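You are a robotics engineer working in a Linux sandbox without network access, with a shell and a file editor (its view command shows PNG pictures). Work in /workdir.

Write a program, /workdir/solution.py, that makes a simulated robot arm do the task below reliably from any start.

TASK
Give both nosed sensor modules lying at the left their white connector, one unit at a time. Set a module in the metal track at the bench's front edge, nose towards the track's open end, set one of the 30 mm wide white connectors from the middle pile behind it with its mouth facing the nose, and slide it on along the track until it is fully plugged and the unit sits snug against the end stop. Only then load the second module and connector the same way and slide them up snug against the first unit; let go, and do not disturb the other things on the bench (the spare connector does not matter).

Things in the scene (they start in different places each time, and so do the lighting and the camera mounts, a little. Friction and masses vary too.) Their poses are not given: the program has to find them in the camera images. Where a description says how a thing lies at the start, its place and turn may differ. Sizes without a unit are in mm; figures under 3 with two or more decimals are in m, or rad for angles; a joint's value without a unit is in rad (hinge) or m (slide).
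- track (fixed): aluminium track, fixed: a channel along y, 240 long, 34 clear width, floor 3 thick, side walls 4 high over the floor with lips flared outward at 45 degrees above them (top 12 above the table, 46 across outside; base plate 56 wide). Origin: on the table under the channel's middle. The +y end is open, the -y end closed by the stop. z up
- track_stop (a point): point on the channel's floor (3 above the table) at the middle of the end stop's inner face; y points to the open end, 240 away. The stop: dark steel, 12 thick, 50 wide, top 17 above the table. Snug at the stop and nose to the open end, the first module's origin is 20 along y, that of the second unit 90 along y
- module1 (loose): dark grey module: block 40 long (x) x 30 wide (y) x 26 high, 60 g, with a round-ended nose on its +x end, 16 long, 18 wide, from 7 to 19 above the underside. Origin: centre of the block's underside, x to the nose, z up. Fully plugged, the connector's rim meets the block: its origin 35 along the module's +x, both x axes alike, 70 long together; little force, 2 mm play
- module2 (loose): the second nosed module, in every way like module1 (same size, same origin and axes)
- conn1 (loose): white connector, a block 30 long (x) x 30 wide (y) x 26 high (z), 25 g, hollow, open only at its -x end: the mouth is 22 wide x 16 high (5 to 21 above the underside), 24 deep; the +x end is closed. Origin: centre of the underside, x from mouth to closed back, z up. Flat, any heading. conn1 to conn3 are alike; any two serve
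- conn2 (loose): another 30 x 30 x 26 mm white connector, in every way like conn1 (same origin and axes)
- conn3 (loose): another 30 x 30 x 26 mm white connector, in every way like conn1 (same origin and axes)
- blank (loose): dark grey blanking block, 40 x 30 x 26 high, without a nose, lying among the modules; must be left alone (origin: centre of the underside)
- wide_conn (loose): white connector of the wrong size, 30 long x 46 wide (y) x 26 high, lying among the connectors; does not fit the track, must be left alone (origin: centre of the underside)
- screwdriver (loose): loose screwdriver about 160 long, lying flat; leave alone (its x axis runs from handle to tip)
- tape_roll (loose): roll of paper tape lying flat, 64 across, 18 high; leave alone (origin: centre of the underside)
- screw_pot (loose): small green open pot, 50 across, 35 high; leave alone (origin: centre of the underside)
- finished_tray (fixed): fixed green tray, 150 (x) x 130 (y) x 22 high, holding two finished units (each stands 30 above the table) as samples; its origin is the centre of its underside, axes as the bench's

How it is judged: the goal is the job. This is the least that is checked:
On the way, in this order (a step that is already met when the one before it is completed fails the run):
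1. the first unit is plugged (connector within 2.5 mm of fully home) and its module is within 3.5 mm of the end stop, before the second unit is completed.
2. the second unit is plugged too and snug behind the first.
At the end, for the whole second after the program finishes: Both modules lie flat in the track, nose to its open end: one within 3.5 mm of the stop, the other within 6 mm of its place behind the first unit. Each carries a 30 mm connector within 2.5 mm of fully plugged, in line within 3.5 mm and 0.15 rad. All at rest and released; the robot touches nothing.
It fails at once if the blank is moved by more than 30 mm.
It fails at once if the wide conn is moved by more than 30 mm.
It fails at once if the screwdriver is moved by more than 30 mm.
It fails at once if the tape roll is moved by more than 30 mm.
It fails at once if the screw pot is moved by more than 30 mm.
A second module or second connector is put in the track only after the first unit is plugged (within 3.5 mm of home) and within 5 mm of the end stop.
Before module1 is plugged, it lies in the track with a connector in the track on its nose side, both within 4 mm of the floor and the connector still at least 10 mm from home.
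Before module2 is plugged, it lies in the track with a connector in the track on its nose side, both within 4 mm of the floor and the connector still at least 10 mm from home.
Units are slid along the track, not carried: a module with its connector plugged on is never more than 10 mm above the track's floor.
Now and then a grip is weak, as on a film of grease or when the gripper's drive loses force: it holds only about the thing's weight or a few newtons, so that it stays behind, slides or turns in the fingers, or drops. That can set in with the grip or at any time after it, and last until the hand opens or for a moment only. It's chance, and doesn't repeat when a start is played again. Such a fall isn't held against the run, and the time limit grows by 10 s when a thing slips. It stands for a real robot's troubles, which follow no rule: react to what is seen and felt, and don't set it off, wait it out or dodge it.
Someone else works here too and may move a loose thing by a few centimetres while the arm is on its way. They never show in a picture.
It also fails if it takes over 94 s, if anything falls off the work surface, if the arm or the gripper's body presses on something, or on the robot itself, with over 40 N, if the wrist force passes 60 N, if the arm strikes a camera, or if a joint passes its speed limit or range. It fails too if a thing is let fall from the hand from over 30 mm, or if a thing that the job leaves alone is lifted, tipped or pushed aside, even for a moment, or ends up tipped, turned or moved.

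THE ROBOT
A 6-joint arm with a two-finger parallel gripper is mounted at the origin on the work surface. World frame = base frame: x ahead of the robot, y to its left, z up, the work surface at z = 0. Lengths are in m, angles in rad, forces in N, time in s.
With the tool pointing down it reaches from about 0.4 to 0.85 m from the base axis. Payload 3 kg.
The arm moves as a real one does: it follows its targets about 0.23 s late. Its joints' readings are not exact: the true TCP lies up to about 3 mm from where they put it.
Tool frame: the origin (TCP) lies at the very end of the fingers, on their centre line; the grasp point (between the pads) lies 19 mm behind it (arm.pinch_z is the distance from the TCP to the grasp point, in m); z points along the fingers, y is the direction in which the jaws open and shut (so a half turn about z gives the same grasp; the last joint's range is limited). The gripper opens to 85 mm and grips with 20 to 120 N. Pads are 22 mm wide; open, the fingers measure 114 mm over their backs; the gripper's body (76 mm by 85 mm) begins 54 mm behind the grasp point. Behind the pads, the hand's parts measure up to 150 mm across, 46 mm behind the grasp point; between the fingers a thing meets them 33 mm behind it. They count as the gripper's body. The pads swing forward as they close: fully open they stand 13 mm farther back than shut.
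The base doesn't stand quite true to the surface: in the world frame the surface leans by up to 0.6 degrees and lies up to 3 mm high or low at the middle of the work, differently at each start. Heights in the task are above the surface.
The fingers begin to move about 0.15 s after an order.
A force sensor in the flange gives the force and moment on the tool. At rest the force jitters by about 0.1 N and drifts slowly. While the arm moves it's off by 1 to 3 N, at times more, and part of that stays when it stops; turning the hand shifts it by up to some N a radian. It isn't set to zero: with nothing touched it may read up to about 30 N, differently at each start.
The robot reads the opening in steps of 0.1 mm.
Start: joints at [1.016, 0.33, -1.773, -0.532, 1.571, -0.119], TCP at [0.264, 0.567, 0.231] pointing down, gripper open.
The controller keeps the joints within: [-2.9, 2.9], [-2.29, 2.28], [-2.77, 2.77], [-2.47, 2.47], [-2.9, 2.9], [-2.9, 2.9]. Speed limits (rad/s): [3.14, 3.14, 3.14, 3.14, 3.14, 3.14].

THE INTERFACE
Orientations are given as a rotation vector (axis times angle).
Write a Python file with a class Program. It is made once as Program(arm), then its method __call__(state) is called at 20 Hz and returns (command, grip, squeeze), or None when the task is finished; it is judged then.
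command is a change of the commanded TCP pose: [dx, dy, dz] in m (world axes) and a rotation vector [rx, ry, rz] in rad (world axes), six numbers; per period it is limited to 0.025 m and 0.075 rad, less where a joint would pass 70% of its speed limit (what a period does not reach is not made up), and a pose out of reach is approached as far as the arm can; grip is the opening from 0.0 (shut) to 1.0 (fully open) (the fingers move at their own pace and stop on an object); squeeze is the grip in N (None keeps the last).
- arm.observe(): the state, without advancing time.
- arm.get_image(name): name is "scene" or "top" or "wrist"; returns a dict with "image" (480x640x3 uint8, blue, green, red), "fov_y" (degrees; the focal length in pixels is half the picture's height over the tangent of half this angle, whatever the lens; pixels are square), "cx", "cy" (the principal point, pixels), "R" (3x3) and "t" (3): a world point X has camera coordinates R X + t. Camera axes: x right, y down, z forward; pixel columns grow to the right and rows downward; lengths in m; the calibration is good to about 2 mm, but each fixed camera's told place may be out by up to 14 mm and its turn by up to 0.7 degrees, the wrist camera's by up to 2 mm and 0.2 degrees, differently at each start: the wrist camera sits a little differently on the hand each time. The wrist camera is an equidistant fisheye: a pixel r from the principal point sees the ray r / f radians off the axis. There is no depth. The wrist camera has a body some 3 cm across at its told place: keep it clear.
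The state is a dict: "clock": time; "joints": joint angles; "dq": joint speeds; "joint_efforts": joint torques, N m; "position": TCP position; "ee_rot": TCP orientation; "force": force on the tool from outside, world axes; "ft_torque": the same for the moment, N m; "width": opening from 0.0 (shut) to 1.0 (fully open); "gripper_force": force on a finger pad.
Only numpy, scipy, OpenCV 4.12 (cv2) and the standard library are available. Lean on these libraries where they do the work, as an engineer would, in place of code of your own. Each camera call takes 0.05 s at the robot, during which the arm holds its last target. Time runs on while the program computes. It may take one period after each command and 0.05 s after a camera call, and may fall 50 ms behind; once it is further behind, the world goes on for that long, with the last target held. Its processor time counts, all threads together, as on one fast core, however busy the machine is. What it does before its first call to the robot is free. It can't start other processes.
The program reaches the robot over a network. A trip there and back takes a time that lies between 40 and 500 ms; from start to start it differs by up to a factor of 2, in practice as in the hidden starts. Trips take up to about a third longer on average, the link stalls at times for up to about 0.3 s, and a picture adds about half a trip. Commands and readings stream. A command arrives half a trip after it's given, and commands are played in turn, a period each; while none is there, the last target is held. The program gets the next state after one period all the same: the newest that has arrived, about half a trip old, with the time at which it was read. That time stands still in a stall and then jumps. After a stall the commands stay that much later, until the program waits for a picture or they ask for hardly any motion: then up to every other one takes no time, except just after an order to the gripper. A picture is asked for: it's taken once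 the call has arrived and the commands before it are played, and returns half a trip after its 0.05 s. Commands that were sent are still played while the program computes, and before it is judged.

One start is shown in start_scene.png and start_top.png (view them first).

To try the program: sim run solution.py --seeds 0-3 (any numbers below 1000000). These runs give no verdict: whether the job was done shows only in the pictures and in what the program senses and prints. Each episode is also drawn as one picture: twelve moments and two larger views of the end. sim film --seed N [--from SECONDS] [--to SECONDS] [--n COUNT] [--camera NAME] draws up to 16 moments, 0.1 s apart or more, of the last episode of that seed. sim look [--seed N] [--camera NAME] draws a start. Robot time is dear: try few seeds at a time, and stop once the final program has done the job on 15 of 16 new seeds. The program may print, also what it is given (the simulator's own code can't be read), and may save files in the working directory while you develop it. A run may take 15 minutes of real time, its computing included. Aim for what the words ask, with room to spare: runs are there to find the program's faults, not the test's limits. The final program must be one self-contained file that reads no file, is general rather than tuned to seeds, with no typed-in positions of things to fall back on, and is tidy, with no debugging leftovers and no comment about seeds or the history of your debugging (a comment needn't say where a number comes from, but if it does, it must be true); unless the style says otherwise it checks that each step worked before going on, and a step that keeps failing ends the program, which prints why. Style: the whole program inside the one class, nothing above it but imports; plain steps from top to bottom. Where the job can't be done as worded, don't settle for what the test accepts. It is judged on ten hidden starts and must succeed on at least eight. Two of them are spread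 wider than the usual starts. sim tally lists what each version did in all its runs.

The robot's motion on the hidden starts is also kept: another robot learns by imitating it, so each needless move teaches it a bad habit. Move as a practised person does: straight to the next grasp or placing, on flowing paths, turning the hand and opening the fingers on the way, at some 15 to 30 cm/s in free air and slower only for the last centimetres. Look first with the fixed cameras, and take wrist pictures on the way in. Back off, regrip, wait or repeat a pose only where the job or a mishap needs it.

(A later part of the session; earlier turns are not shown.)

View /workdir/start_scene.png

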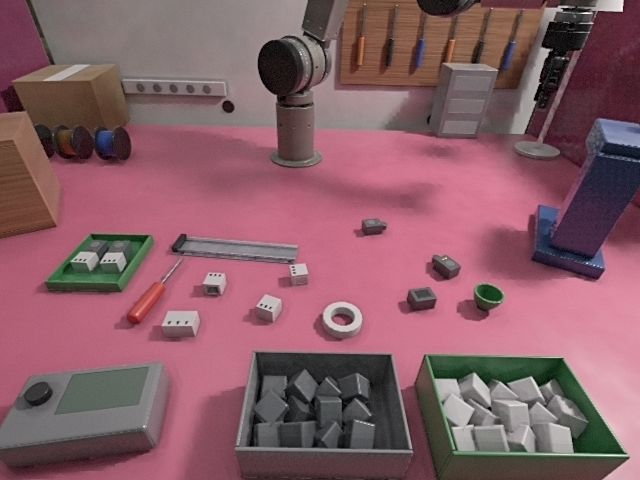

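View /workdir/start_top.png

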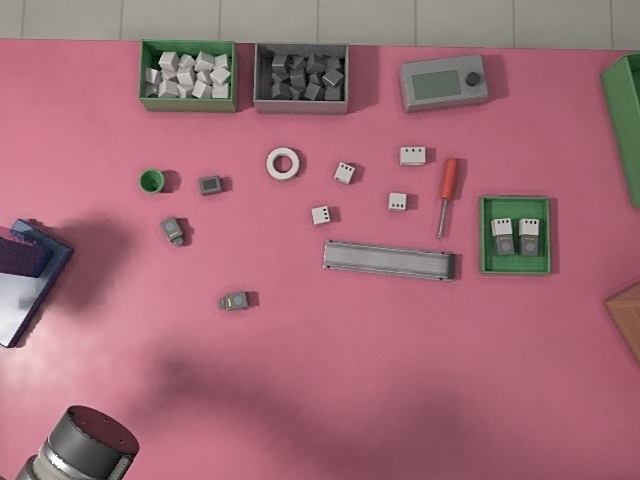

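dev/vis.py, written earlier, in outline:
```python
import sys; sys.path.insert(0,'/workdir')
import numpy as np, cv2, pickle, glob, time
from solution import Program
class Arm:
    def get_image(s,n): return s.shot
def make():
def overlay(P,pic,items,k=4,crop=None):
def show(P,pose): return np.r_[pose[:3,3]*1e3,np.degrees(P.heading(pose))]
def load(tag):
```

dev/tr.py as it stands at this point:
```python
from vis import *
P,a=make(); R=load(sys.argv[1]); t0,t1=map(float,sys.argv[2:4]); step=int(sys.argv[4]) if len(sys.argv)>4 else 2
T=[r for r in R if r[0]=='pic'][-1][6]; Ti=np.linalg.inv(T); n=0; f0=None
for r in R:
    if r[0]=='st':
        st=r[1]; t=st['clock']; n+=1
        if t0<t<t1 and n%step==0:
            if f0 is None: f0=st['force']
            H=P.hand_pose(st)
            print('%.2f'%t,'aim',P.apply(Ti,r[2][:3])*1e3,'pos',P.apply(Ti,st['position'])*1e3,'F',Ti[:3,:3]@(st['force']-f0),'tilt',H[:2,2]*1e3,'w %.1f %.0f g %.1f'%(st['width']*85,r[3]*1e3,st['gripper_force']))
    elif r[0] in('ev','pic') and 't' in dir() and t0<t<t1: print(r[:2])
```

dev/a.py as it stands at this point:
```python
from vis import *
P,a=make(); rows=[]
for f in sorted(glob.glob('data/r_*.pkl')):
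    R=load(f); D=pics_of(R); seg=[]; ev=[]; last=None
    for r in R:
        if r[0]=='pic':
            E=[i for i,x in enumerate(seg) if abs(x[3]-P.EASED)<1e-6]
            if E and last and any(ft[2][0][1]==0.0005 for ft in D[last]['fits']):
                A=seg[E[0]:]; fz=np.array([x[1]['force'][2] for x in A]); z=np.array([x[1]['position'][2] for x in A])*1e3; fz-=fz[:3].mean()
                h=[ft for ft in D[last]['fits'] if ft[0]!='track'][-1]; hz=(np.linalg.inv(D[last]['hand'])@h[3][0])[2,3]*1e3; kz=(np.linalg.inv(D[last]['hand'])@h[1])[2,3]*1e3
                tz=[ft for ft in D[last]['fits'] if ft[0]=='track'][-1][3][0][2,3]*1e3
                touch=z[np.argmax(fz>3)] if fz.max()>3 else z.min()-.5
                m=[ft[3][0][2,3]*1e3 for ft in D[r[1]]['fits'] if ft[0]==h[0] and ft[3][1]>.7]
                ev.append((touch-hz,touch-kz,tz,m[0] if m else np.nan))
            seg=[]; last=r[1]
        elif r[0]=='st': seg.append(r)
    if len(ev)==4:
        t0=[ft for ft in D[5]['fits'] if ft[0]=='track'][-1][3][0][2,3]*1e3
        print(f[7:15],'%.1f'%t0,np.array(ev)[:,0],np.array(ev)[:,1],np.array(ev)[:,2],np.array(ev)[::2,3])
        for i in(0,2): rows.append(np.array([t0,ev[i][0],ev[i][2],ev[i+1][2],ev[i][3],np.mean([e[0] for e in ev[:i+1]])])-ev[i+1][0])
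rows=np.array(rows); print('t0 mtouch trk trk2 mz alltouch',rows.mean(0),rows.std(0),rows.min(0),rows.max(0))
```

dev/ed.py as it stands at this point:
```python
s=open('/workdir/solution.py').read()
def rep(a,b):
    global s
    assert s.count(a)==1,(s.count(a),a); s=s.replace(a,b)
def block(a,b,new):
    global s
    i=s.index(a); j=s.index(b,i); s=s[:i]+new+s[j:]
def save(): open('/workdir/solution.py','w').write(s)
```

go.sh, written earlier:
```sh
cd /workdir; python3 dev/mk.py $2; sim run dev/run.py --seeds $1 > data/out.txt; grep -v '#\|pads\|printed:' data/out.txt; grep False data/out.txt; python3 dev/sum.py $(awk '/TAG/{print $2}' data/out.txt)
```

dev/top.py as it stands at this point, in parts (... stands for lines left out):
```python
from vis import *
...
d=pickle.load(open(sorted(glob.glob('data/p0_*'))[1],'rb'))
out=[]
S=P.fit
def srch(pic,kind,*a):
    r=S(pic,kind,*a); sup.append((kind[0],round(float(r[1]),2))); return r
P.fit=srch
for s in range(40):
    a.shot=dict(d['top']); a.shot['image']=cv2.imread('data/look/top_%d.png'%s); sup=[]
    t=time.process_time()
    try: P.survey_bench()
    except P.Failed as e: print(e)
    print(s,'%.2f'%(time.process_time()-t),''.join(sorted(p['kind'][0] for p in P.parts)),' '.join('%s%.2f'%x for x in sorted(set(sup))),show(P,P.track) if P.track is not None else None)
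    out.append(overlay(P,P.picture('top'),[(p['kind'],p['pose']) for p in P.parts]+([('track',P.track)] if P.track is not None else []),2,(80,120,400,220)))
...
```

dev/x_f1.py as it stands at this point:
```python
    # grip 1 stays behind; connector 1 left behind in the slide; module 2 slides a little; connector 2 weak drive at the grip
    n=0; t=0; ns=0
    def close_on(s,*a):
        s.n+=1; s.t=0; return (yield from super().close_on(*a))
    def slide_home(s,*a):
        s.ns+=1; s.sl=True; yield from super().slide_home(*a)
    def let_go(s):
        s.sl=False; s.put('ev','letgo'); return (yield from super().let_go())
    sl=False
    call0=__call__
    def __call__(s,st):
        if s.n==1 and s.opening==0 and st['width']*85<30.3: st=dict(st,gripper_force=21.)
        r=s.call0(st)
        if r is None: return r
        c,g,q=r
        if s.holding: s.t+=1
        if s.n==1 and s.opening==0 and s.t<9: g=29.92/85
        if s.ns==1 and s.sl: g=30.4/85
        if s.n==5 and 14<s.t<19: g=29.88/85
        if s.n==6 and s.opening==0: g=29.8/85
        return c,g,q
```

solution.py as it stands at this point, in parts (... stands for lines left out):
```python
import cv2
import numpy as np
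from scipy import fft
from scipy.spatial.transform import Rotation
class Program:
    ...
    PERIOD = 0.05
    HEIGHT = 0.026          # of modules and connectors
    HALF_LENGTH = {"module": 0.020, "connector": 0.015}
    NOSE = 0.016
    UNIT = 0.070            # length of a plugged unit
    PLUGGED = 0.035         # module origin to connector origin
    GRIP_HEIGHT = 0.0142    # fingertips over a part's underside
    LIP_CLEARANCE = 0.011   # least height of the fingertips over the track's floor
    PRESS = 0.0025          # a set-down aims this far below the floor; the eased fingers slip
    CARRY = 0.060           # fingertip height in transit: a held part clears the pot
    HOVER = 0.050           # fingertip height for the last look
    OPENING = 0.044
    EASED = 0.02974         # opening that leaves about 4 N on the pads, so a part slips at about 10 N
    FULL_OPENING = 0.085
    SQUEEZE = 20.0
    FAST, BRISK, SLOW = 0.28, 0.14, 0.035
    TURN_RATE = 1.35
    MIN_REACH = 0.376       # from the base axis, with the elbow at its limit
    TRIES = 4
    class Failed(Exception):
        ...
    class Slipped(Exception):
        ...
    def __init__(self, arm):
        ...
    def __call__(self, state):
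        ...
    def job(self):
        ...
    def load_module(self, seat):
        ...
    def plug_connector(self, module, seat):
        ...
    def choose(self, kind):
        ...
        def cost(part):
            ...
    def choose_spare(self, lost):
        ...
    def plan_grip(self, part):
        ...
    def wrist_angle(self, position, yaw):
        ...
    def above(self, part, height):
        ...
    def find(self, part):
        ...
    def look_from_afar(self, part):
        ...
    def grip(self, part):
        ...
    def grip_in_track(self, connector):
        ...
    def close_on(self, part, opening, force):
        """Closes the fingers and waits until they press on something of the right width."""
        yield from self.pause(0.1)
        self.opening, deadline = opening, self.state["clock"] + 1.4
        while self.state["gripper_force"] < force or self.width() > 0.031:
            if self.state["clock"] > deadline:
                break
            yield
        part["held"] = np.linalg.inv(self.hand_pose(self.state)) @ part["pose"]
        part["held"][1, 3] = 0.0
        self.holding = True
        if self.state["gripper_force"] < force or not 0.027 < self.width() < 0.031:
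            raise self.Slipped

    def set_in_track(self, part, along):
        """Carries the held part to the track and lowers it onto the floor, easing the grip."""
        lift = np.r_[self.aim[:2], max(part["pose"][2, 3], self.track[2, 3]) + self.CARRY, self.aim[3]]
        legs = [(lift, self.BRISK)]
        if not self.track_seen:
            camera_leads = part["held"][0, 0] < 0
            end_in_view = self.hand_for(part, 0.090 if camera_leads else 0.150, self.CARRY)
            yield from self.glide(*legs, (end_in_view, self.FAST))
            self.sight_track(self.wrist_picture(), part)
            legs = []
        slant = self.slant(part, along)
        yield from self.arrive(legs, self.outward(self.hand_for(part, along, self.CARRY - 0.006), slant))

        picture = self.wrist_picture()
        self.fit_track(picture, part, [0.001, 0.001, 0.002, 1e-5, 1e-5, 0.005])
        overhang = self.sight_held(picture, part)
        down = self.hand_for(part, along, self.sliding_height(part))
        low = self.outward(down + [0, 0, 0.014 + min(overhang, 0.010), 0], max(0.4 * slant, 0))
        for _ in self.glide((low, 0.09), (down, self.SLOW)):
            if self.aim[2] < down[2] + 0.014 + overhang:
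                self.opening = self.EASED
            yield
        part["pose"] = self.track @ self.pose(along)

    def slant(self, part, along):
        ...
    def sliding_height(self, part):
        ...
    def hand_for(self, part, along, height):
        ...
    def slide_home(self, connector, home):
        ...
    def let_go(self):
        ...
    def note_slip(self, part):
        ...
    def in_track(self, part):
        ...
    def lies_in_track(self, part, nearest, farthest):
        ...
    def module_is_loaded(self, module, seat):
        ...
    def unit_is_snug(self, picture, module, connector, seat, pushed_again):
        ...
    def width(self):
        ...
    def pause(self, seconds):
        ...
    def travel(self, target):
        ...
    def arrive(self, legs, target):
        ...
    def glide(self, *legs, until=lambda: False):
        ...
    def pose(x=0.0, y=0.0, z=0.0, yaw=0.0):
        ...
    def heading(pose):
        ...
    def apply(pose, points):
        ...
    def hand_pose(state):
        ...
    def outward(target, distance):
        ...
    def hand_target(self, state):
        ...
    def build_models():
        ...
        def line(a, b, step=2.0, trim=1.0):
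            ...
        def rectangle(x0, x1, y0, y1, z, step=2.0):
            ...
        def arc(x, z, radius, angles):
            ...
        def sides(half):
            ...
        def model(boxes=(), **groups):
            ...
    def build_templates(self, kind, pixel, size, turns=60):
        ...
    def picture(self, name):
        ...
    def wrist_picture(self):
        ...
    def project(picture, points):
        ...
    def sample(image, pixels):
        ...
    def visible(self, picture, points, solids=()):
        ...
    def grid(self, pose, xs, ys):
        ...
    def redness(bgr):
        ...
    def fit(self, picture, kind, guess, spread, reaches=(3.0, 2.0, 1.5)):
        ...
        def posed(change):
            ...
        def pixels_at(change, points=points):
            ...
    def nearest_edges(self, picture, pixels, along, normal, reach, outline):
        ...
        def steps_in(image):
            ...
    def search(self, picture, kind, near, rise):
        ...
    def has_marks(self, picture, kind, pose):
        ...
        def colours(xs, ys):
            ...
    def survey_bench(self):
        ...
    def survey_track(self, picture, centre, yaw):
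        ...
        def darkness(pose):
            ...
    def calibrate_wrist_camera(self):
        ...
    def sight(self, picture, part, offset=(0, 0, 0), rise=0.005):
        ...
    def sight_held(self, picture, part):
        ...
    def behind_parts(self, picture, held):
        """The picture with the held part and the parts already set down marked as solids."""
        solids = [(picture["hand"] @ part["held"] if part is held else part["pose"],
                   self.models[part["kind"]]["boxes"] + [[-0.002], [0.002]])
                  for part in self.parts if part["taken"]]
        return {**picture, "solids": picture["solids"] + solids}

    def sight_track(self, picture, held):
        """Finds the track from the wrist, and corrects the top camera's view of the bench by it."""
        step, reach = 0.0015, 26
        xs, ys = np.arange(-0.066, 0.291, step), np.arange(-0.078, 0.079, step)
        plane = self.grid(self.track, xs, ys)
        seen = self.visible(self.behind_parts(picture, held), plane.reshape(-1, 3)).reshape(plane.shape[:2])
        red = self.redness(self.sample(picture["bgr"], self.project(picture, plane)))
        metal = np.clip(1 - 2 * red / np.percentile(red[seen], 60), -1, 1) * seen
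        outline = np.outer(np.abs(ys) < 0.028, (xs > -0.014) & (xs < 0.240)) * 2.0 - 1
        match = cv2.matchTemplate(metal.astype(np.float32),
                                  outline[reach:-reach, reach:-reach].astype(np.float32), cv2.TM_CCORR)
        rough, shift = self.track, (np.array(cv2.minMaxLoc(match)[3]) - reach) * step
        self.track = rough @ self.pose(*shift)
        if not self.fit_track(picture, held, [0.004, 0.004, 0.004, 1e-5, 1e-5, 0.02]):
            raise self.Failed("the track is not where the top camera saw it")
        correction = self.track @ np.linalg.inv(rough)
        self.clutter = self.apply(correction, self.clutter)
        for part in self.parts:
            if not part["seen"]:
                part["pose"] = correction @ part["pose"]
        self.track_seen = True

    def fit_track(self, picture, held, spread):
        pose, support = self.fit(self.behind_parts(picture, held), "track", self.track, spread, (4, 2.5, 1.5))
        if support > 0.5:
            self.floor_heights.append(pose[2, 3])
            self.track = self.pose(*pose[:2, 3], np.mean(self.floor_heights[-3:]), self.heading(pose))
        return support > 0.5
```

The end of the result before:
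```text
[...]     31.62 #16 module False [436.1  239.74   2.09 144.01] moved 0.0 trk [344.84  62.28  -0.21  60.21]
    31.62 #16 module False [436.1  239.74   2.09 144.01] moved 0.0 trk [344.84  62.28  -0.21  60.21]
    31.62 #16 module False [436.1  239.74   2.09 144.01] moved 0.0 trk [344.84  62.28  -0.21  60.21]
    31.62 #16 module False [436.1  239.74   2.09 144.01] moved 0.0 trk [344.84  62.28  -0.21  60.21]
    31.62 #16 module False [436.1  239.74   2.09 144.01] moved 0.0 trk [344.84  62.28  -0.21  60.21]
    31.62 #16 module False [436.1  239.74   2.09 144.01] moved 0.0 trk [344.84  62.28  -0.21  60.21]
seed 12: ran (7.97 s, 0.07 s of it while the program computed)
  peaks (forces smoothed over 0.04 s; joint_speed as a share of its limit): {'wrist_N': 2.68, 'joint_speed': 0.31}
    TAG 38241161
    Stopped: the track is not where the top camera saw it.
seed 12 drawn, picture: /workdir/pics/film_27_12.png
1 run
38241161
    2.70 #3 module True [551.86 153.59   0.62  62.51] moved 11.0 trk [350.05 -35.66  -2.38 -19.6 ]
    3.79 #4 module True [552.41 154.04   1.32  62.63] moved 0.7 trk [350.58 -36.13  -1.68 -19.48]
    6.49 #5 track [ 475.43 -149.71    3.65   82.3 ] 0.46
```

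```bash
cd /workdir; cat > dev/full.py <<'E'
from vis import *
out=[]
for x in sys.argv[1:]:
    t,k=x.split(':'); out.append(pics_of(load(t))[int(k)]['bgr'].astype(np.uint8))
while len(out)%3: out.append(out[0]*0)
cv2.imwrite('pics/a.png',np.vstack([np.hstack(out[i:i+3]) for i in range(0,len(out),3)]))
E
python3 dev/full.py 22221274:15 22221274:16 38241161:5; python3 dev/tr.py 22221274 28.5 30.2 1;  python3 dev/tr.py 38241161 5.2 7 1
```

View /workdir/pics/a.png

```text
28.54 aim [434.88  90.63  15.38] pos [435.69  90.91  14.96] F [0. 0. 0.] tilt [-0.24  0.06] w 29.2 0 g 22.0
28.60 aim [434.88  90.63  18.  ] pos [435.72  90.87  14.96] F [-0.35  0.18  0.76] tilt [-0.01  0.18] w 29.2 0 g 22.1
28.65 aim [434.88  90.63  22.38] pos [435.72  90.85  14.95] F [-0.19  0.31  1.68] tilt [0.07 0.23] w 29.2 0 g 22.2
28.71 aim [434.88  90.63  28.25] pos [435.71  90.86  14.92] F [ 0.46 -0.79 -4.54] tilt [0.02 0.19] w 29.2 0 g 21.5
28.74 aim [434.88  90.63  34.99] pos [435.72  90.87  14.92] F [ 0.66 -0.86 -4.75] tilt [0.02 0.2 ] w 29.2 0 g 21.6
28.81 aim [434.67  90.57  41.88] pos [435.71  90.87  14.92] F [ 0.96 -0.78 -5.37] tilt [-0.    0.18] w 29.6 0 g 9.8
28.86 aim [433.45  90.25  48.22] pos [435.82  90.71  15.6 ] F [ 0.24 -0.98 -6.22] tilt [0.54 0.5 ] w 29.6 0 g 9.1
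28.91 aim [430.03  89.36  53.39] pos [435.86  90.65  17.83] F [ 0.64 -0.61 -7.11] tilt [-0.08  0.14] w 29.6 0 g 9.0
28.96 aim [423.5   87.65  56.9 ] pos [436.04  90.42  21.68] F [-0.34 -0.81 -6.84] tilt [-0.31 -0.  ] w 29.6 0 g 8.9
29.00 aim [413.8   85.12  58.72] pos [436.35  90.02  25.99] F [-0.56 -0.18 -7.63] tilt [0.44 0.44] w 29.6 0 g 8.9
29.05 aim [401.73  81.97  59.26] pos [436.77  89.45  31.82] F [ 0.54 -1.08 -6.11] tilt [1.93 1.33] w 29.6 0 g 8.9
29.10 aim [388.47  78.51  59.17] pos [436.87  88.52  38.03] F [ 0.91 -0.79 -6.03] tilt [3.85 2.46] w 29.6 0 g 8.9
29.16 aim [374.92  74.97  58.93] pos [435.26  87.11  44.91] F [ 0.71 -1.01 -6.46] tilt [5.77 3.58] w 29.6 0 g 8.9
29.21 aim [361.38  71.43  58.69] pos [431.55  85.98  49.6 ] F [ 1.79 -0.59 -6.02] tilt [6.11 3.72] w 29.6 0 g 8.9
29.26 aim [347.84  67.9   58.44] pos [425.72  84.37  53.27] F [ 2.11 -1.04 -5.38] tilt [6.25 3.72] w 29.6 0 g 8.9
29.31 aim [334.29  64.36  58.2 ] pos [417.79  82.2   55.88] F [ 1.58 -1.17 -5.01] tilt [6.12 3.51] w 29.6 0 g 8.9
29.36 aim [320.75  60.83  57.96] pos [407.75  80.15  56.86] F [ 1.57 -1.02 -3.96] tilt [3.1 1.8] w 29.6 0 g 8.9
29.41 aim [307.2   57.29  57.72] pos [396.16  78.18  56.63] F [ 0.72 -1.37 -6.52] tilt [-1.93 -0.77] w 29.6 0 g 8.9
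29.46 aim [293.66  53.75  57.48] pos [384.28  75.1   57.04] F [ 2.65 -1.1  -4.03] tilt [-2.75 -1.09] w 29.6 0 g 8.4
29.51 aim [280.12  50.22  57.23] pos [371.95  71.54  57.51] F [ 1.41 -1.64 -4.89] tilt [-2.28 -0.83] w 29.9 0 g 0.0
29.56 aim [266.57  46.68  56.99] pos [359.17  67.97  57.68] F [ 0.53 -1.71 -5.26] tilt [-2.15 -0.69] w 29.9 0 g 0.0
29.61 aim [253.03  43.14  56.75] pos [346.08  64.41  57.67] F [ 1.46 -0.5  -4.25] tilt [-2.16 -0.64] w 29.9 0 g 0.0
29.66 aim [239.48  39.61  56.51] pos [332.83  60.83  57.58] F [-0.34 -0.56 -5.17] tilt [-2.15 -0.56] w 26.4 0 g 0.0
29.71 aim [239.98  39.72  62.36] pos [319.45  57.25  57.42] F [ 0.45 -2.38 -5.75] tilt [-2.17 -0.52] w 19.1 44 g 0.0
29.76 aim [242.17  40.23  62.1 ] pos [306.02  53.66  57.25] F [ 0.66 -1.65 -5.19] tilt [-2.14 -0.43] w 11.7 44 g 0.0
29.80 aim [247.25  41.39  61.5 ] pos [294.78  50.66  57.09] F [ 0.8  -1.23 -5.88] tilt [-2.11 -0.37] w 5.5 44 g 0.0
29.84 aim [255.73  43.34  60.49] pos [283.56  47.69  56.92] F [ 0.13 -1.87 -6.12] tilt [-2.1  -0.34] w 0.5 44 g 0.0
29.91 aim [267.09  45.94  59.14] pos [267.84  43.71  57.58] F [-0.77 -2.86 -6.28] tilt [-2.24 -0.29] w 0.0 44 g 0.0
29.95 aim [280.15  48.94  57.59] pos [260.92  42.01  58.53] F [-0.13 -2.77 -4.69] tilt [-1.94 -0.22] w 2.4 44 g 0.0
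30.01 aim [293.49  52.    56.01] pos [255.13  40.71  59.84] F [-0.14 -2.71 -4.81] tilt [-0.85 -0.01] w 10.8 44 g 0.0
30.06 aim [305.93  54.86  54.53] pos [253.78  40.76  60.43] F [ 0.7  -2.34 -5.26] tilt [-0.38  0.1 ] w 18.2 44 g 0.0
30.11 aim [316.57  57.3   53.26] pos [254.15  41.    60.52] F [-1.03 -2.46 -6.02] tilt [-0.29  0.08] w 25.7 44 g 0.0
30.16 aim [324.84  59.2   52.28] pos [257.92  42.72  60.53] F [-1.87 -2.75 -4.7 ] tilt [-0.26  0.09] w 33.1 44 g 0.0
30.19 aim [330.77  60.56  51.58] pos [262.2   44.68  60.45] F [-1.02 -2.35 -5.32] tilt [-0.34  0.08] w 38.1 44 g 0.0
5.24 aim [352.47 -36.8   20.91] pos [352.87 -37.03  13.61] F [0. 0. 0.] tilt [1.45 1.44] w 29.2 0 g 21.6
5.29 aim [352.47 -36.8   26.78] pos [352.87 -37.03  13.6 ] F [-0.02 -0.22 -0.09] tilt [1.45 1.44] w 29.2 0 g 21.6
5.33 aim [352.47 -36.8   33.52] pos [352.87 -37.03  13.6 ] F [-0.35 -0.14 -0.28] tilt [1.44 1.44] w 29.2 0 g 21.6
5.39 aim [352.36 -36.78  40.47] pos [352.87 -37.03  13.6 ] F [-0.24 -0.02 -0.34] tilt [1.45 1.44] w 29.2 0 g 21.6
5.44 aim [351.48 -36.62  47.02] pos [352.88 -37.05  13.73] F [-0.36  0.66 -2.25] tilt [1.59 1.47] w 29.2 0 g 21.6
5.48 aim [348.62 -36.09  52.56] pos [352.95 -37.28  15.19] F [-0.23 -0.15 -1.08] tilt [2.01 1.52] w 29.2 0 g 21.6
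5.54 aim [342.71 -35.    56.56] pos [352.98 -37.41  19.05] F [ 0.03 -0.1  -2.09] tilt [1.09 1.4 ] w 29.2 0 g 21.6
5.58 aim [333.46 -33.3   58.86] pos [353.08 -37.79  23.19] F [-0.38 -0.16 -2.55] tilt [1.49 1.45] w 29.2 0 g 21.6
5.64 aim [321.54 -31.11  59.8 ] pos [353.31 -38.53  30.21] F [ 0.31 -0.05 -2.61] tilt [3.23 1.7 ] w 29.2 0 g 21.6
5.69 aim [308.17 -28.65  60.  ] pos [353.52 -39.27  36.7 ] F [-0.58 -0.15 -2.14] tilt [5.56 2.05] w 29.2 0 g 21.6
5.73 aim [294.4  -26.11  60.  ] pos [353.57 -39.44  41.99] F [-0.21 -0.55 -1.85] tilt [7.45 2.32] w 29.2 0 g 21.6
5.79 aim [280.63 -23.58  60.  ] pos [352.24 -38.17  48.12] F [ 1.3  -0.83 -0.7 ] tilt [8.11 2.43] w 29.2 0 g 21.6
5.84 aim [266.86 -21.05  60.  ] pos [347.83 -37.03  52.31] F [ 0.91 -1.72 -0.48] tilt [8.27 2.4 ] w 29.2 0 g 21.6
5.89 aim [253.09 -18.51  60.  ] pos [340.86 -35.71  55.47] F [ 1.21 -1.5  -0.01] tilt [8.25 2.28] w 29.2 0 g 21.6
5.94 aim [239.33 -15.98  60.  ] pos [331.62 -33.51  57.  ] F [ 1.23 -0.92 -0.43] tilt [5.05 1.81] w 29.2 0 g 21.6
5.99 aim [225.56 -13.45  60.  ] pos [320.66 -30.51  57.15] F [-0.08  0.   -1.61] tilt [-0.73  1.18] w 29.2 0 g 21.6
6.04 aim [211.79 -10.91  60.  ] pos [308.86 -28.36  57.84] F [ 1.35 -0.5  -1.66] tilt [-1.92  1.09] w 29.8 0 g 1.9
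6.09 aim [198.02  -8.38  60.  ] pos [296.41 -26.53  58.66] F [-0.62 -0.84  1.59] tilt [-1.35  1.15] w 29.9 0 g 0.0
6.13 aim [184.6   -5.91  60.  ] pos [285.63 -24.84  59.08] F [-0.5   0.67  0.94] tilt [-1.21  1.18] w 29.9 0 g 0.0
6.19 aim [172.53  -3.69  60.  ] pos [270.13 -22.28  59.39] F [0.63 0.45 0.04] tilt [-1.31  1.2 ] w 29.9 0 g 0.0
6.22 aim [163.02  -1.94  60.  ] pos [261.16 -20.79  59.51] F [0.61 0.88 0.19] tilt [-1.33  1.24] w 29.9 0 g 0.0
6.28 aim [156.79  -0.79  60.  ] pos [245.3  -18.13  59.65] F [0.2  0.74 0.54] tilt [-1.36  1.28] w 29.9 0 g 0.0
6.33 aim [153.67  -0.22  60.  ] pos [231.67 -15.8   59.71] F [-0.3  -0.68 -1.29] tilt [-1.41  1.32] w 29.9 0 g 0.0
6.39 aim [152.63  -0.03  60.  ] pos [215.97 -13.11  59.77] F [-0.37 -0.36 -0.11] tilt [-1.42  1.35] w 29.9 0 g 0.0
6.43 aim [152.48   0.    60.  ] pos [205.24 -11.24  59.81] F [-0.89 -0.14 -1.39] tilt [-1.42  1.4 ] w 28.6 0 g 0.0
('pic', 5)
6.49 aim [152.48   0.    60.  ] pos [191.53  -8.8   59.85] F [-1.46 -0.69 -0.64] tilt [-1.41  1.42] w 20.4 0 g 0.0
```

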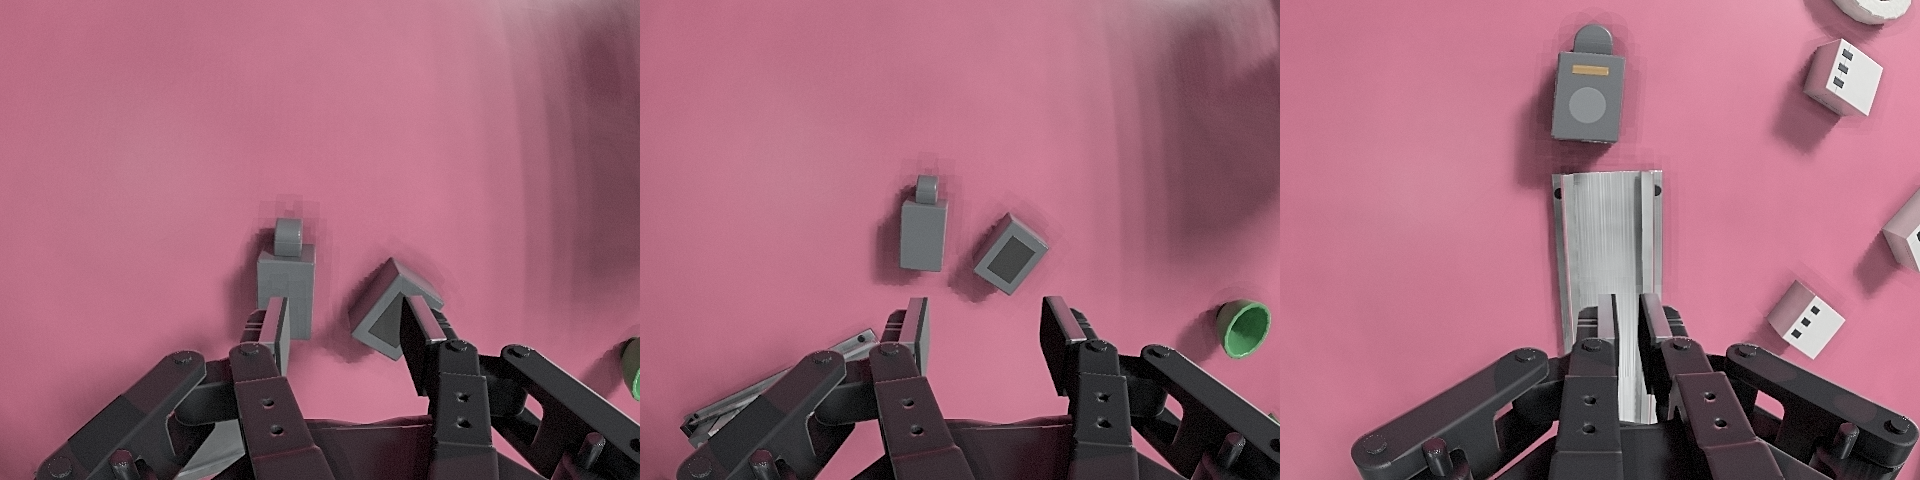

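```bash
cd /workdir; cat > dev/a.py <<'E'
from vis import *
P,a=make()
for f in sorted(glob.glob('data/r_*.pkl')):
    R=load(f); S=[r for r in R if r[0]=='st']; run=0; bad=[]
    for r in S:
        run=run+1 if r[3]==0 else 0
        if run>14 and r[1]['gripper_force']<17: bad.append((round(r[1]['clock'],2),round(r[1]['gripper_force'],1)))
    D=pics_of(R); tr=[(k,round(float(ft[3][1]),2)) for k,p in D.items() for ft in p['fits'] if ft[0]=='track']
    print(f[7:15],len(bad),bad[:3],tr)
p=pics_of(load('38241161'))[5]; ft=p['fits'][-1]; print(show(P,p['track']),show(P,ft[1]),show(P,ft[3][0]))
p['solids']=ft[4]; cv2.imwrite('pics/a.png',overlay(P,p,[('track',ft[3][0])],3,(220,0,230,330)))
E
python3 dev/a.py
```

View /workdir/pics/a.png

```text
03084516 0 [] [(1, 0.94), (5, 0.88), (6, 1.0), (9, 0.96), (13, 0.96), (16, 0.97)]
03279211 39 [(13.2, 4.5), (13.25, 4.3), (13.28, 4.2)] [(1, 0.78), (5, 0.91), (6, 0.94), (9, 0.93), (13, 0.89), (16, 0.98)]
09654315 0 [] [(1, 0.78), (1, 0.08)]
14889237 0 [] [(1, 0.84), (5, 0.92), (6, 1.0), (9, 0.96), (12, 0.96), (15, 0.97)]
22221274 17 [(28.86, 9.1), (28.91, 9.0), (28.96, 8.9)] [(1, 0.92), (6, 0.94), (7, 1.0), (10, 0.94)]
24696868 35 [(12.8, 9.1), (12.85, 8.2), (12.9, 8.0)] [(1, 0.93), (5, 0.95), (6, 1.0), (9, 0.97), (12, 0.92), (15, 0.97)]
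28790055 0 [] [(1, 0.94), (5, 0.91), (6, 1.0), (9, 0.91), (12, 0.96), (15, 0.98)]
37346652 0 [] [(1, 0.91), (5, 0.93), (6, 1.0), (9, 0.99), (12, 0.91), (15, 0.98)]
37493507 42 [(31.53, 9.1), (31.59, 8.6), (31.64, 8.4)] [(1, 0.91), (5, 0.93), (6, 1.0), (9, 0.48), (14, 0.61), (17, 0.88)]
38241161 10 [(6.04, 1.9), (6.09, 0.0), (6.13, 0.0)] [(1, 0.86), (5, 0.46)]
39404824 47 [(21.5, 13.5), (21.56, 13.1), (21.6, 13.0)] [(1, 0.85), (5, 0.92), (6, 0.9), (9, 0.93), (12, 0.92), (15, 0.96)]
61176969 0 [] [(1, 0.89), (5, 0.82), (6, 1.0), (11, 0.94), (14, 0.96), (17, 0.71)]
96769547 0 [] [(1, 0.91), (5, 0.97), (6, 1.0), (9, 0.91), (12, 0.93), (15, 0.98)]
[ 468.47 -188.25    3.     82.11] [ 475.31 -149.83    3.     82.11] [ 475.43 -149.71    3.65   82.3 ]
```

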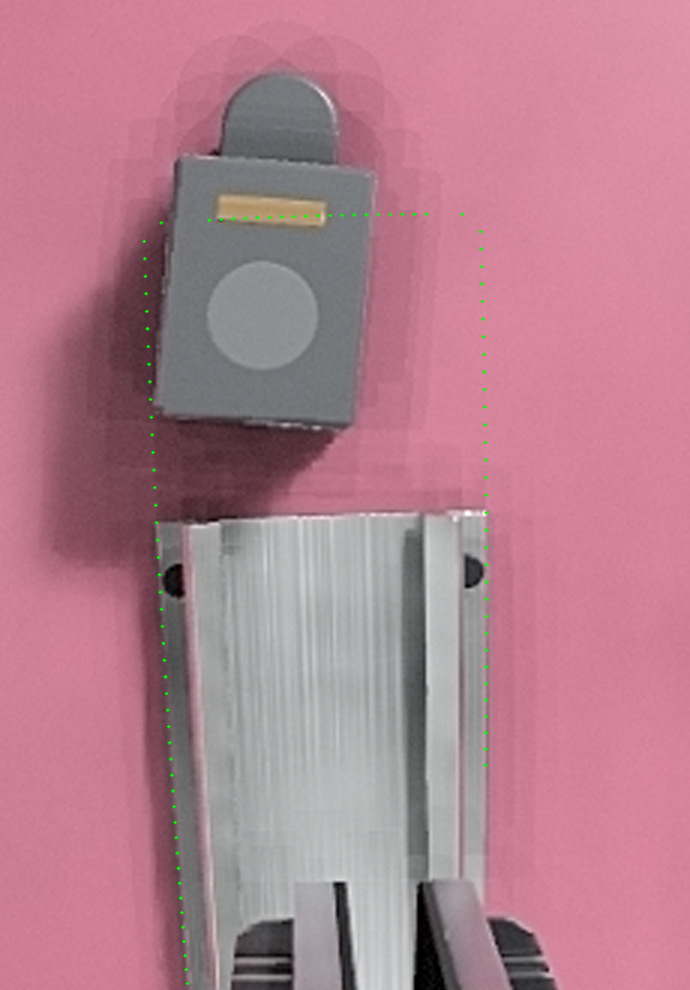

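```bash
cd /workdir; python3 dev/tr.py 03279211 12.3 16.2 3 | cut -c1-8,34-200; echo; python3 dev/tr.py 24696868 12.0 15.7 4| cut -c1-8,34-200; echo; python3 dev/tr.py 39404824 20.8 25 4| cut -c1-8,34-200
```

```text
12.35 ai3] pos [  54.34 -274.01   26.79] F [0. 0. 0.] tilt [-0.24  1.39] w 44.0 44 g 0.0
12.49 ai3] pos [  54.77 -273.62   18.22] F [-0.9   0.11 -1.07] tilt [-0.18  1.39] w 44.0 0 g 0.0
12.64 ai3] pos [  54.92 -273.34   13.68] F [-0.89  1.05  0.24] tilt [-0.19  1.37] w 44.0 0 g 0.0
12.79 ai3] pos [  54.95 -273.31   12.37] F [-0.32  0.73 -0.3 ] tilt [0.1  1.28] w 38.1 0 g 0.0
12.94 ai2] pos [  54.88 -273.8    12.61] F [-0.65  0.57 -0.53] tilt [1.38 0.79] w 29.2 0 g 21.5
13.10 ai9] pos [  54.69 -273.87   12.7 ] F [-0.4   0.41 -0.5 ] tilt [ 1.31 -0.05] w 29.4 0 g 16.7
13.25 ai3] pos [  54.59 -273.87   12.72] F [-0.52  0.98 -0.31] tilt [ 1.22 -0.47] w 29.7 0 g 4.3
13.40 ai4] pos [  54.5  -274.37   20.33] F [-0.54  0.45 -1.93] tilt [ 1.34 -0.51] w 29.7 0 g 4.2
13.53 ai5] pos [  54.29 -275.7    38.5 ] F [ 0.33 -0.06 -0.64] tilt [ 6.65 -2.33] w 29.7 0 g 4.2
13.70 ai4] pos [  56.93 -259.82   52.1 ] F [-1.64 -0.17 -1.51] tilt [-0.85  0.25] w 29.7 0 g 4.2
13.84 ai4] pos [  61.65 -231.79   56.3 ] F [-1.3  -1.2  -0.63] tilt [-2.12  0.69] w 29.7 0 g 4.2
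14.00 aipos [  68.34 -191.94   56.9 ] F [-1.24  0.17 -0.86] tilt [-2.47  0.81] w 29.7 0 g 4.2
14.15 aipos [  75.06 -151.34   56.24] F [ 0.4  -1.72 -0.88] tilt [-2.63  0.87] w 29.7 0 g 4.2
14.30 aipos [  79.94 -109.85   55.25] F [ 1.83 -1.66 -0.52] tilt [-2.75  0.91] w 29.7 0 g 4.2
14.45 ai [ 84.66 -68.65  54.17] F [ 0.42 -0.82 -1.12] tilt [-2.87  0.97] w 29.7 0 g 4.2
14.60 ai [ 88.68 -33.88  53.45] F [ 1.22 -0.04 -0.55] tilt [-2.95  1.01] w 29.7 0 g 4.2
('pic', 
14.75 ai [ 91.17 -12.72  53.29] F [ 1.22 -0.69 -0.77] tilt [-2.93  1.03] w 29.7 0 g 4.2
15.07 ai [90.47  1.15 53.76] F [ 1.8  -0.39 -0.95] tilt [-1.02  0.34] w 29.7 0 g 4.2
15.22 ai [89.42  1.79 54.12] F [ 1.54 -0.37 -1.43] tilt [ 0.79 -0.34] w 29.7 0 g 4.2
15.37 ai [88.67  0.64 52.37] F [ 1.76 -0.74  0.05] tilt [ 5.81 -2.22] w 29.7 30 g 4.2
15.53 ai [88.74  2.1  40.59] F [ 0.44 -0.17 -0.93] tilt [-0.07 -0.01] w 29.7 30 g 4.2
15.67 ai [89.    3.59 30.17] F [ 1.92 -0.65 -0.75] tilt [-4.57  1.68] w 29.7 30 g 3.6
15.82 ai [88.58  1.49 22.58] F [ 1.89 -0.19 -0.37] tilt [-2.3   0.82] w 29.7 30 g 3.5
('ev', '
15.97 ai [88.39  0.51 17.38] F [ 0.68 -0.94 -0.06] tilt [-1.27  0.43] w 29.7 30 g 3.5
16.12 ai [88.23 -0.26 14.38] F [1.66 2.37 9.38] tilt [ 0.32 -0.17] w 29.7 30 g 4.6

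12.16 ai6] pos [ 172.13 -201.21   18.55] F [0. 0. 0.] tilt [-0.29  0.74] w 44.0 0 g 0.0
12.35 ai6] pos [ 172.16 -200.8    13.56] F [ 0.64 -0.32 -0.48] tilt [-0.57  0.77] w 44.0 0 g 0.0
12.56 ai4] pos [ 172.16 -200.96   12.94] F [ 0.44 -0.49 -0.5 ] tilt [0.37 0.63] w 29.2 0 g 21.1
12.75 ai6] pos [ 172.18 -200.85   12.5 ] F [ 0.51  0.04 -0.63] tilt [0.07 0.68] w 29.6 0 g 9.1
12.96 ai5] pos [ 172.16 -201.11   15.62] F [ 1.04 -0.49 -1.22] tilt [0.21 0.66] w 29.6 0 g 8.0
13.15 ai9] pos [ 172.13 -201.82   37.65] F [-0.45 -0.54 -1.76] tilt [2.96 0.29] w 29.6 0 g 8.0
13.36 aipos [ 169.39 -180.82   53.26] F [ 0.54 -0.86 -1.49] tilt [-5.97  1.57] w 29.6 0 g 8.0
13.51 aipos [ 156.74 -150.6    56.36] F [-0.99 -0.04 -0.91] tilt [-5.93  1.7 ] w 29.6 0 g 8.0
13.75 ai [132.55 -94.15  55.86] F [ 0.7  -0.31 -1.07] tilt [-6.    2.01] w 29.6 0 g 8.0
13.93 ai [122.99 -70.49  55.58] F [ 0.21 -1.15 -0.67] tilt [-5.77  2.13] w 29.6 0 g 8.0
('pic', 
14.14 ai [107.07 -33.16  54.29] F [ 0.19 -0.08 -1.61] tilt [-5.67  2.37] w 29.6 0 g 8.0
14.72 ai [89.17  2.6  54.75] F [ 0.1  -0.74 -1.79] tilt [-0.81  1.01] w 29.6 0 g 8.0
14.91 ai [88.17  1.28 55.58] F [ 1.22  0.53 -1.27] tilt [ 6.4  -1.52] w 29.6 30 g 8.0
15.12 ai [88.51  2.79 41.77] F [ 0.07 -0.29 -0.99] tilt [-0.41  0.87] w 29.6 30 g 8.0
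15.32 ai [88.54  2.94 28.08] F [-0.15  0.12 -0.74] tilt [-3.55  1.98] w 29.7 30 g 3.6
15.51 ai [88.1   1.11 20.11] F [ 0.89  0.48 -0.96] tilt [-1.34  1.19] w 29.7 30 g 3.6
('ev', '

20.86 ai3] pos [ 437.96 -186.05   11.28] F [0. 0. 0.] tilt [ 0.22 -1.31] w 44.0 0 g 0.0
21.10 ai3] pos [ 438.05 -186.27    9.35] F [-0.35  0.17 -1.07] tilt [ 1.12 -1.04] w 32.0 0 g 0.0
21.31 ai1] pos [ 438.09 -186.49    9.51] F [-0.26  0.73 -0.8 ] tilt [ 1.85 -0.81] w 29.3 0 g 21.0
21.50 ai7] pos [ 438.1  -186.49    9.51] F [ 0.04  0.4  -1.57] tilt [ 1.83 -0.8 ] w 29.5 0 g 13.5
21.70 ai6] pos [ 438.19 -186.93   15.25] F [-0.69  0.23 -2.64] tilt [ 1.73 -0.84] w 29.5 0 g 12.9
21.90 ai3] pos [ 438.5  -188.32   40.53] F [-0.46 -0.29 -1.51] tilt [6.93 0.8 ] w 29.5 0 g 13.0
22.10 ai7] pos [ 423.46 -175.27   55.28] F [ 1.05  0.09 -1.64] tilt [ 0.55 -1.19] w 29.5 0 g 13.0
22.30 aipos [ 382.14 -153.02   58.27] F [ 1.    1.12 -2.28] tilt [-1.88 -1.78] w 29.5 0 g 13.0
22.51 aipos [ 332.04 -126.32   58.05] F [ 1.27  1.25 -1.93] tilt [-2.22 -1.64] w 29.5 0 g 13.0
22.70 aipos [ 284.89 -100.95   57.3 ] F [ 0.07  1.64 -2.36] tilt [-2.3  -1.43] w 29.5 0 g 13.0
22.91 aipos [233.5  -73.17  56.38] F [ 0.99  1.79 -2.92] tilt [-2.43 -1.19] w 29.5 0 g 13.0
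23.10 aipos [186.24 -47.57  55.55] F [ 0.41  2.16 -0.59] tilt [-2.54 -0.91] w 29.5 0 g 13.0
23.30 ai [140.24 -22.4   54.78] F [-0.91  2.4  -1.93] tilt [-2.62 -0.66] w 29.5 0 g 13.0
('pic', 
23.74 ai [100.54   0.96  54.73] F [ 1.47  2.43 -2.2 ] tilt [-0.81 -1.11] w 29.5 0 g 12.9
23.93 ai [97.98  1.5  55.65] F [ 1.27  1.98 -2.31] tilt [ 3.08 -2.68] w 29.5 0 g 12.9
24.13 ai [97.58  1.53 47.44] F [ 1.29  2.71 -1.15] tilt [ 2.65 -2.51] w 29.5 30 g 12.9
24.33 ai [98.52  3.36 32.18] F [ 1.34  1.4  -1.26] tilt [-4.06  0.24] w 29.7 30 g 7.3
24.53 ai [97.48  1.32 22.46] F [ 1.17  1.8  -1.6 ] tilt [-1.99 -0.61] w 29.7 30 g 3.6
('ev', '
24.74 ai [96.96  0.32 15.93] F [ 1.59  1.31 -1.36] tilt [-0.9  -1.06] w 29.7 44 g 3.6
24.94 ai [96.75 -0.09 13.96] F [ 1.7   2.93 -0.77] tilt [-0.17 -1.36] w 35.6 44 g 0.0
```

```bash
cd /workdir/dev; python3 - <<'E'
from ed import *
block("    def sight_track","    def fit_track",'''    def sight_track(self, picture, held):
        """Finds the track from the wrist, and corrects the top camera's view of the bench by it."""
        step, reach = 0.0015, 26
        xs, ys = np.arange(-0.053, 0.280, step), np.arange(-0.0675, 0.068, step)
        plane = self.grid(self.track, xs, ys)
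        seen = self.visible(self.behind_parts(picture, held), plane.reshape(-1, 3)).reshape(plane.shape[:2])
        red = self.redness(self.sample(picture["bgr"], self.project(picture, plane)))
        # Bare bench counts heavily against a place, so that things next to the track do not draw it off.
        metal = np.interp(red / np.percentile(red[seen], 75), [0.4, 0.8], [1, -4]) * seen
        plate = np.ones((len(ys) - 2 * reach, len(xs) - 2 * reach), np.float32)
        match = cv2.matchTemplate(metal.astype(np.float32), plate, cv2.TM_CCORR)
        rough, shift = self.track, (np.array(cv2.minMaxLoc(match)[3]) - reach) * step
        self.track = rough @ self.pose(*shift)
        self.track_seen = self.fit_track(picture, held, [0.004, 0.004, 0.004, 1e-5, 1e-5, 0.02])
        if not self.track_seen:
            self.track = rough
            return False
        correction = self.track @ np.linalg.inv(rough)
        self.clutter = self.apply(correction, self.clutter)
        for part in self.parts:
            if not part["seen"]:
                part["pose"] = correction @ part["pose"]
        return True

''')
rep('''            self.sight_track(self.wrist_picture(), part)
''','''            if not any(self.sight_track(self.wrist_picture(), part) for _ in range(self.TRIES)):
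                raise self.Failed("the track is not where the top camera saw it")
''')
rep('self.state["clock"] + 1.4','self.state["clock"] + 1.2')
save()
E
cd ..; cat > dev/a.py <<'E'
from vis import *
P,a=make()
for f in sorted(glob.glob('data/r_*.pkl')):
    D=pics_of(load(f))
    ks=[k for k,p in D.items() for ft in p['fits'] if ft[0]=='track' and k>1]
    if not ks: continue
    p=D[ks[0]]; ft=p['fits'][-1]; res=[]
    for dx,dy in [(0,0),(.025,.02),(-.025,-.02),(.02,-.025)]:
        P.track=(ft[3][0] if ft[3][1]>.5 else p['track'])@P.pose(dx,dy,0,.01); P.track[2,3]=.003; P.parts=p['parts']; P.clutter=np.zeros((1,3)); P.floor_heights=[]
        held=[q for q in P.parts if q['taken']][0]; ok=P.sight_track(p,held); res.append(np.r_[ok,show(P,np.linalg.inv(ft[3][0])@P.track)[:3]])
    print(f[7:15],*res)
d=pickle.load(open(sorted(glob.glob('data/p0_*'))[1],'rb')); G={'module':[],'connector':[]}
for s in range(40):
    a.shot=dict(d['top']); a.shot['image']=cv2.imread('data/look/top_%d.png'%s); P.survey_bench()
    for q in P.parts:
        x,y=np.abs(P.apply(np.linalg.inv(q['pose']),P.clutter)[:,:2]).T; m=(x<.013)&(y>.026); G[q['kind']].append(min(y[m].min()*1e3,99) if m.any() else 99)
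for k in G: print(k,np.sort(G[k])[:25].round())
E
python3 dev/a.py
```

```text
03084516 [ 1.   -0.04 -0.21 -0.05] [ 1.   -0.03 -0.21 -0.06] [ 1.   -0.03 -0.17 -0.03] [ 1.   -0.03 -0.21 -0.06]
03279211 [ 1.   -0.02 -0.05 -0.01] [ 1.   -0.02 -0.12  0.04] [ 1.    0.01 -0.07  0.01] [ 1.   -0.01 -0.03 -0.01]
14889237 [ 1.   -0.01 -0.31 -0.04] [ 1.   -0.01 -0.32 -0.06] [ 1.   -0.   -0.31 -0.09] [ 1.   -0.   -0.28 -0.05]
22221274 [ 1.   -0.   -0.08 -0.02] [ 1.   -0.01 -0.13 -0.05] [ 1.   -0.   -0.08 -0.01] [ 1.   -0.   -0.1  -0.08]
24696868 [ 1.   -0.02 -0.09 -0.1 ] [ 1.   -0.02 -0.09 -0.09] [ 1.   -0.02 -0.1  -0.13] [ 1.   -0.02 -0.1  -0.1 ]
28790055 [ 1.   -0.03 -0.39 -0.09] [ 1.   -0.03 -0.42 -0.13] [ 1.   -0.03 -0.42 -0.12] [ 1.   -0.03 -0.33 -0.07]
37346652 [ 1.   -0.01 -0.06  0.  ] [ 1.   -0.01 -0.01 -0.01] [ 1.   -0.   -0.07  0.  ] [ 1.   -0.   -0.06  0.03]
37493507 [ 1.   -0.01 -0.15 -0.01] [ 1.   -0.01 -0.13 -0.05] [ 1.   -0.01 -0.3   0.04] [ 1.   -0.01 -0.15 -0.  ]
38241161 [  1.   -50.78  -1.05   0.41] [  1.   -50.79  -1.     0.35] [  1.   -50.79  -0.93   0.37] [  1.   -50.79  -0.99   0.37]
39404824 [ 1.   -0.01 -0.02 -0.07] [ 1.    0.   -0.02 -0.03] [ 1.   -0.   -0.01 -0.02] [ 1.   -0.01 -0.02 -0.03]
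61176969 [ 1.   -0.03 -0.25 -0.03] [ 1.   -2.88 -0.58 -0.06] [ 1.   -0.03 -0.31 -0.05] [ 1.   -0.03 -0.5  -0.14]
96769547 [ 1.   -0.03 -0.52 -0.2 ] [ 1.   -0.03 -0.5  -0.19] [ 1.   -0.04 -0.57 -0.23] [ 1.   -0.03 -0.43 -0.15]
module [50. 53. 60. 61. 62. 63. 66. 74. 75. 75. 81. 81. 83. 83. 84. 88. 93. 95. 99. 99. 99. 99. 99. 99. 99.]
connector [44. 49. 50. 53. 53. 53. 54. 55. 57. 58. 59. 59. 59. 63. 64. 65. 66. 67. 68. 68. 70. 74. 77. 77. 78.]
```

```bash
cd /workdir; bash dev/go.sh 12 x_f2.py >/dev/null;  grep -v pads data/out.txt | uniq; sed -i 's/if s.n==5 and 14<s.t<19: g=29.88/if s.n==5 and 14<s.t<17: g=29.86/' dev/x_f1.py; bash dev/go.sh 6 x_f1.py >/dev/null;  grep -v pads data/out.txt | uniq
```

```text
seed 12: ran (51.08 s, 0.4 s of it while the program computed)
  peaks (forces smoothed over 0.04 s; joint_speed as a share of its limit): {'wrist_N': 8.76, 'joint_speed': 0.41}
  printed:
    TAG 38241161
    2.70 #3 module True [551.88 153.39  -0.07  62.29] moved 11.2 trk [349.86 -35.69  -3.07 -19.82]
    3.79 #4 module True [552.4  154.04   1.28  62.44] moved 0.8 trk [350.57 -36.12  -1.72 -19.66]
    6.49 #5 track [ 469.   -200.11    3.81   82.41] 0.85
    The grip on the module failed; fetching it again.
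    7.38 #6 module False [507.27  11.17   1.28  77.85] moved 0.0 trk [214.48 -10.02  -2.53  -4.56]
    8.38 #7 module False [507.27  11.17   1.28  77.85] moved 0.0 trk [214.48 -10.02  -2.53  -4.56]
    8.38 #7 module True [512.79  87.57   0.82  70.57] moved 76.6 trk [290.95  -5.4   -2.99 -11.84]
    9.53 #8 module True [513.48  87.66   0.9   70.51] moved 0.7 trk [291.12  -6.06  -2.91 -11.9 ]
    The grip on the module failed; fetching it again.
    12.03 #9 module True [514.52  87.42   0.91  70.61] moved 0.5 trk [291.03  -7.13  -2.9  -11.8 ]
    The grip on the module failed; fetching it again.
    15.63 #10 module False [492.57 -59.56   0.91  77.97] moved 0.0 trk [142.43  -4.79  -2.9   -4.43]
    16.61 #11 module False [492.57 -59.56   0.91  77.97] moved 0.0 trk [142.43  -4.79  -2.9   -4.43]
    16.61 #11 module True [497.33  12.     1.96  87.53] moved 71.7 trk [214.    -0.05  -1.85   5.13]
    17.82 #12 module True [497.89  11.97   4.41  87.18] moved 0.6 trk [214.04  -0.61   0.59   4.78]
    20.70 #13 track [ 468.95 -200.1     4.65   82.44] 1.00
    20.70 #13 held [-2.3   0.   14.92] -> [-2.4   0.12 15.36] over 0.1 sup 0.95 trail
    22.71 #14 module True [ 472.86 -173.44    5.07   82.18] moved 0.4 trk [26.95 -0.36  0.84 -0.26]
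    24.12 #15 connector True [ 675.63 -181.33    2.63  130.72] moved 0.2 trk [  45.79 -202.41   -1.6    48.28]
    27.04 #16 track [ 469.11 -200.13    4.78   82.48] 0.96
    27.04 #16 held [-1.92  0.   15.23] -> [-2.26  0.24 14.66] over 0.2 sup 0.91 trail
    30.53 #17 connector True [ 476.02 -145.49    4.41   82.54] moved 0.3 trk [55.07  0.31 -0.    0.06]
    30.53 #17 module True [ 471.88 -180.31    4.41   82.5 ] moved 6.9 trk [20.01 -0.15  0.    0.02]
    33.07 #18 module True [429.22 312.13  -2.71 152.95] moved 2.1 trk [502.63 106.61  -7.12  70.47]
    37.01 #19 track [ 469.18 -200.36    4.44   82.51] 0.98
    37.01 #19 held [-2.    0.   15.17] -> [-1.55  0.2  13.89] over 0.3 sup 0.93 trail
    39.18 #20 module True [ 481.96 -103.72    4.59   82.41] moved 0.5 trk [97.48 -0.09 -0.03 -0.1 ]
    40.54 #21 connector True [603.05 -61.85   2.81 136.96] moved 0.8 trk [ 154.77 -114.68   -1.81   54.45]
    43.34 #22 track [ 469.35 -200.19    4.37   82.51] 0.98
    43.34 #22 held [-1.96  0.   15.19] -> [-1.96  0.   15.19] over 20.0 sup 0.32 trail
    The grip on the connector failed; fetching it again.
    44.36 #23 connector False [494.21 -41.72   2.81  83.01] moved 0.0 trk [160.35  -4.    -1.72   0.5 ]
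    45.33 #24 connector True [491.39 -23.54   7.78  81.05] moved 18.4 trk [178.01   1.16   3.25  -1.47]
    46.27 #25 connector False [491.39 -23.54   7.78  81.05] moved 0.0 trk [178.01   1.16   3.25  -1.47]
    47.26 #26 connector False [491.39 -23.54   7.78  81.05] moved 0.0 trk [178.01   1.16   3.25  -1.47]
    47.26 #26 connector True [486.52 -20.81  20.88  83.17] moved 5.6 trk [180.08   6.35  16.35   0.65]
    48.30 #27 connector False [486.52 -20.81  20.88  83.17] moved 0.0 trk [180.08   6.35  16.35   0.65]
    49.34 #28 connector False [486.52 -20.81  20.88  83.17] moved 0.0 trk [180.08   6.35  16.35   0.65]
    Stopped: the connector is not to be seen lying upright.
seed 12 drawn, picture: /workdir/pics/film_28_12.png
1 run
seed 6: ran (42.56 s, 0.21 s of it while the program computed)
  peaks (forces smoothed over 0.04 s; joint_speed as a share of its limit): {'wrist_N': 13.03, 'joint_speed': 0.41}
  printed:
    TAG 37346652
    2.50 #3 module True [564.02 259.87   1.89  94.03] moved 5.1 trk [445.35 -97.44  -1.11   6.43]
    3.65 #4 module True [564.42 260.19   2.5   94.2 ] moved 0.5 trk [445.69 -97.82  -0.5    6.61]
    6.74 #5 track [ 449.65 -178.44    4.8    87.17] 0.94
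    7.87 #6 track [ 448.95 -178.41    5.12   87.19] 1.00
    7.87 #6 held [-2.24  0.   15.  ] -> [-1.71 -0.05 14.7 ] over 0.2 sup 0.80 trail
    9.88 #7 module True [ 451.1  -151.55    5.74   87.51] moved 0.8 trk [26.93 -0.83  0.78  0.32]
    11.66 #8 connector True [660.74  34.1    2.41  44.59] moved 0.4 trk [ 222.64 -201.1    -2.55  -42.6 ]
    14.82 #9 track [ 449.15 -178.42    5.09   87.14] 0.97
    14.82 #9 held [-2.54  0.   15.49] -> [-2.46 -0.02 16.23] over 0.0 sup 0.91 trail
    18.50 #10 connector True [453.56 -92.82   5.    86.37] moved 30.7 trk [85.71 -0.14  0.   -0.78]
    18.50 #10 module True [ 450.34 -153.63    5.     85.07] moved 2.2 trk [24.82  0.05  0.   -2.08]
    The unit is not plugged and snug yet; taking the connector again.
    19.32 #11 connector True [453.55 -92.71   5.68  86.06] moved 0.1 trk [85.82 -0.13  0.68 -1.08]
    23.13 #12 connector True [ 453.21 -123.82    5.     87.49] moved 1.4 trk [54.73 -1.34  0.    0.34]
    23.13 #12 module True [ 450.49 -158.57    5.     87.17] moved 5.0 trk [19.88 -0.35  0.    0.03]
    25.59 #13 module True [ 519.84  347.97    1.58 -161.43] moved 1.3 trk [529.25 -44.39  -3.42 111.43]
    29.36 #14 track [ 449.32 -178.77    5.38   87.18] 0.90
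    29.36 #14 held [ 1.83  0.   15.32] -> [ 1.94  0.23 15.03] over 0.2 sup 0.92 lead
    31.38 #15 module True [454.25 -81.81   3.66  86.53] moved 0.2 trk [97.09 -0.16 -1.54 -0.65]
    33.52 #16 connector True [ 564.01   67.67    2.82 -154.43] moved 0.3 trk [ 251.78 -102.43   -2.38  118.39]
    37.02 #17 track [ 449.49 -179.02    5.7    87.14] 0.99
    37.02 #17 held [ 1.71  0.   15.13] -> [ 1.61 -0.03 16.05] over 0.2 sup 0.86 lead
    40.63 #18 connector True [454.85 -53.79   5.39  86.78] moved 1.0 trk [125.34   0.9    0.    -0.36]
    40.63 #18 module True [453.56 -88.91   5.39  88.03] moved 7.1 trk [90.2   0.44 -0.    0.89]
    Both units are plugged and snug.
seed 6 drawn, picture: /workdir/pics/film_29_6.png
1 run
Traceback (most recent call last):
  File "/workdir/dev/sum.py", line 12, in <module>
    print('  t%.1f y[%.1f %.1f] zmin %.1f'%(E[0][1]['clock'],p[low,1].min(),p[low,1].max(),p[:,2].min()),'touch z',None if c is None else '%.1f'%p[c,2],'stop x',None if e is None else '%.1f'%p[e,0],'xmin %.1f'%p[low,0].min(),'Fmax',np.abs(F).max(0),'g %.1f'%np.median(g[low]))
                                                             ~~~~~~~~~~~~^^
ValueError: zero-size array to reduction operation minimum which has no identity
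```

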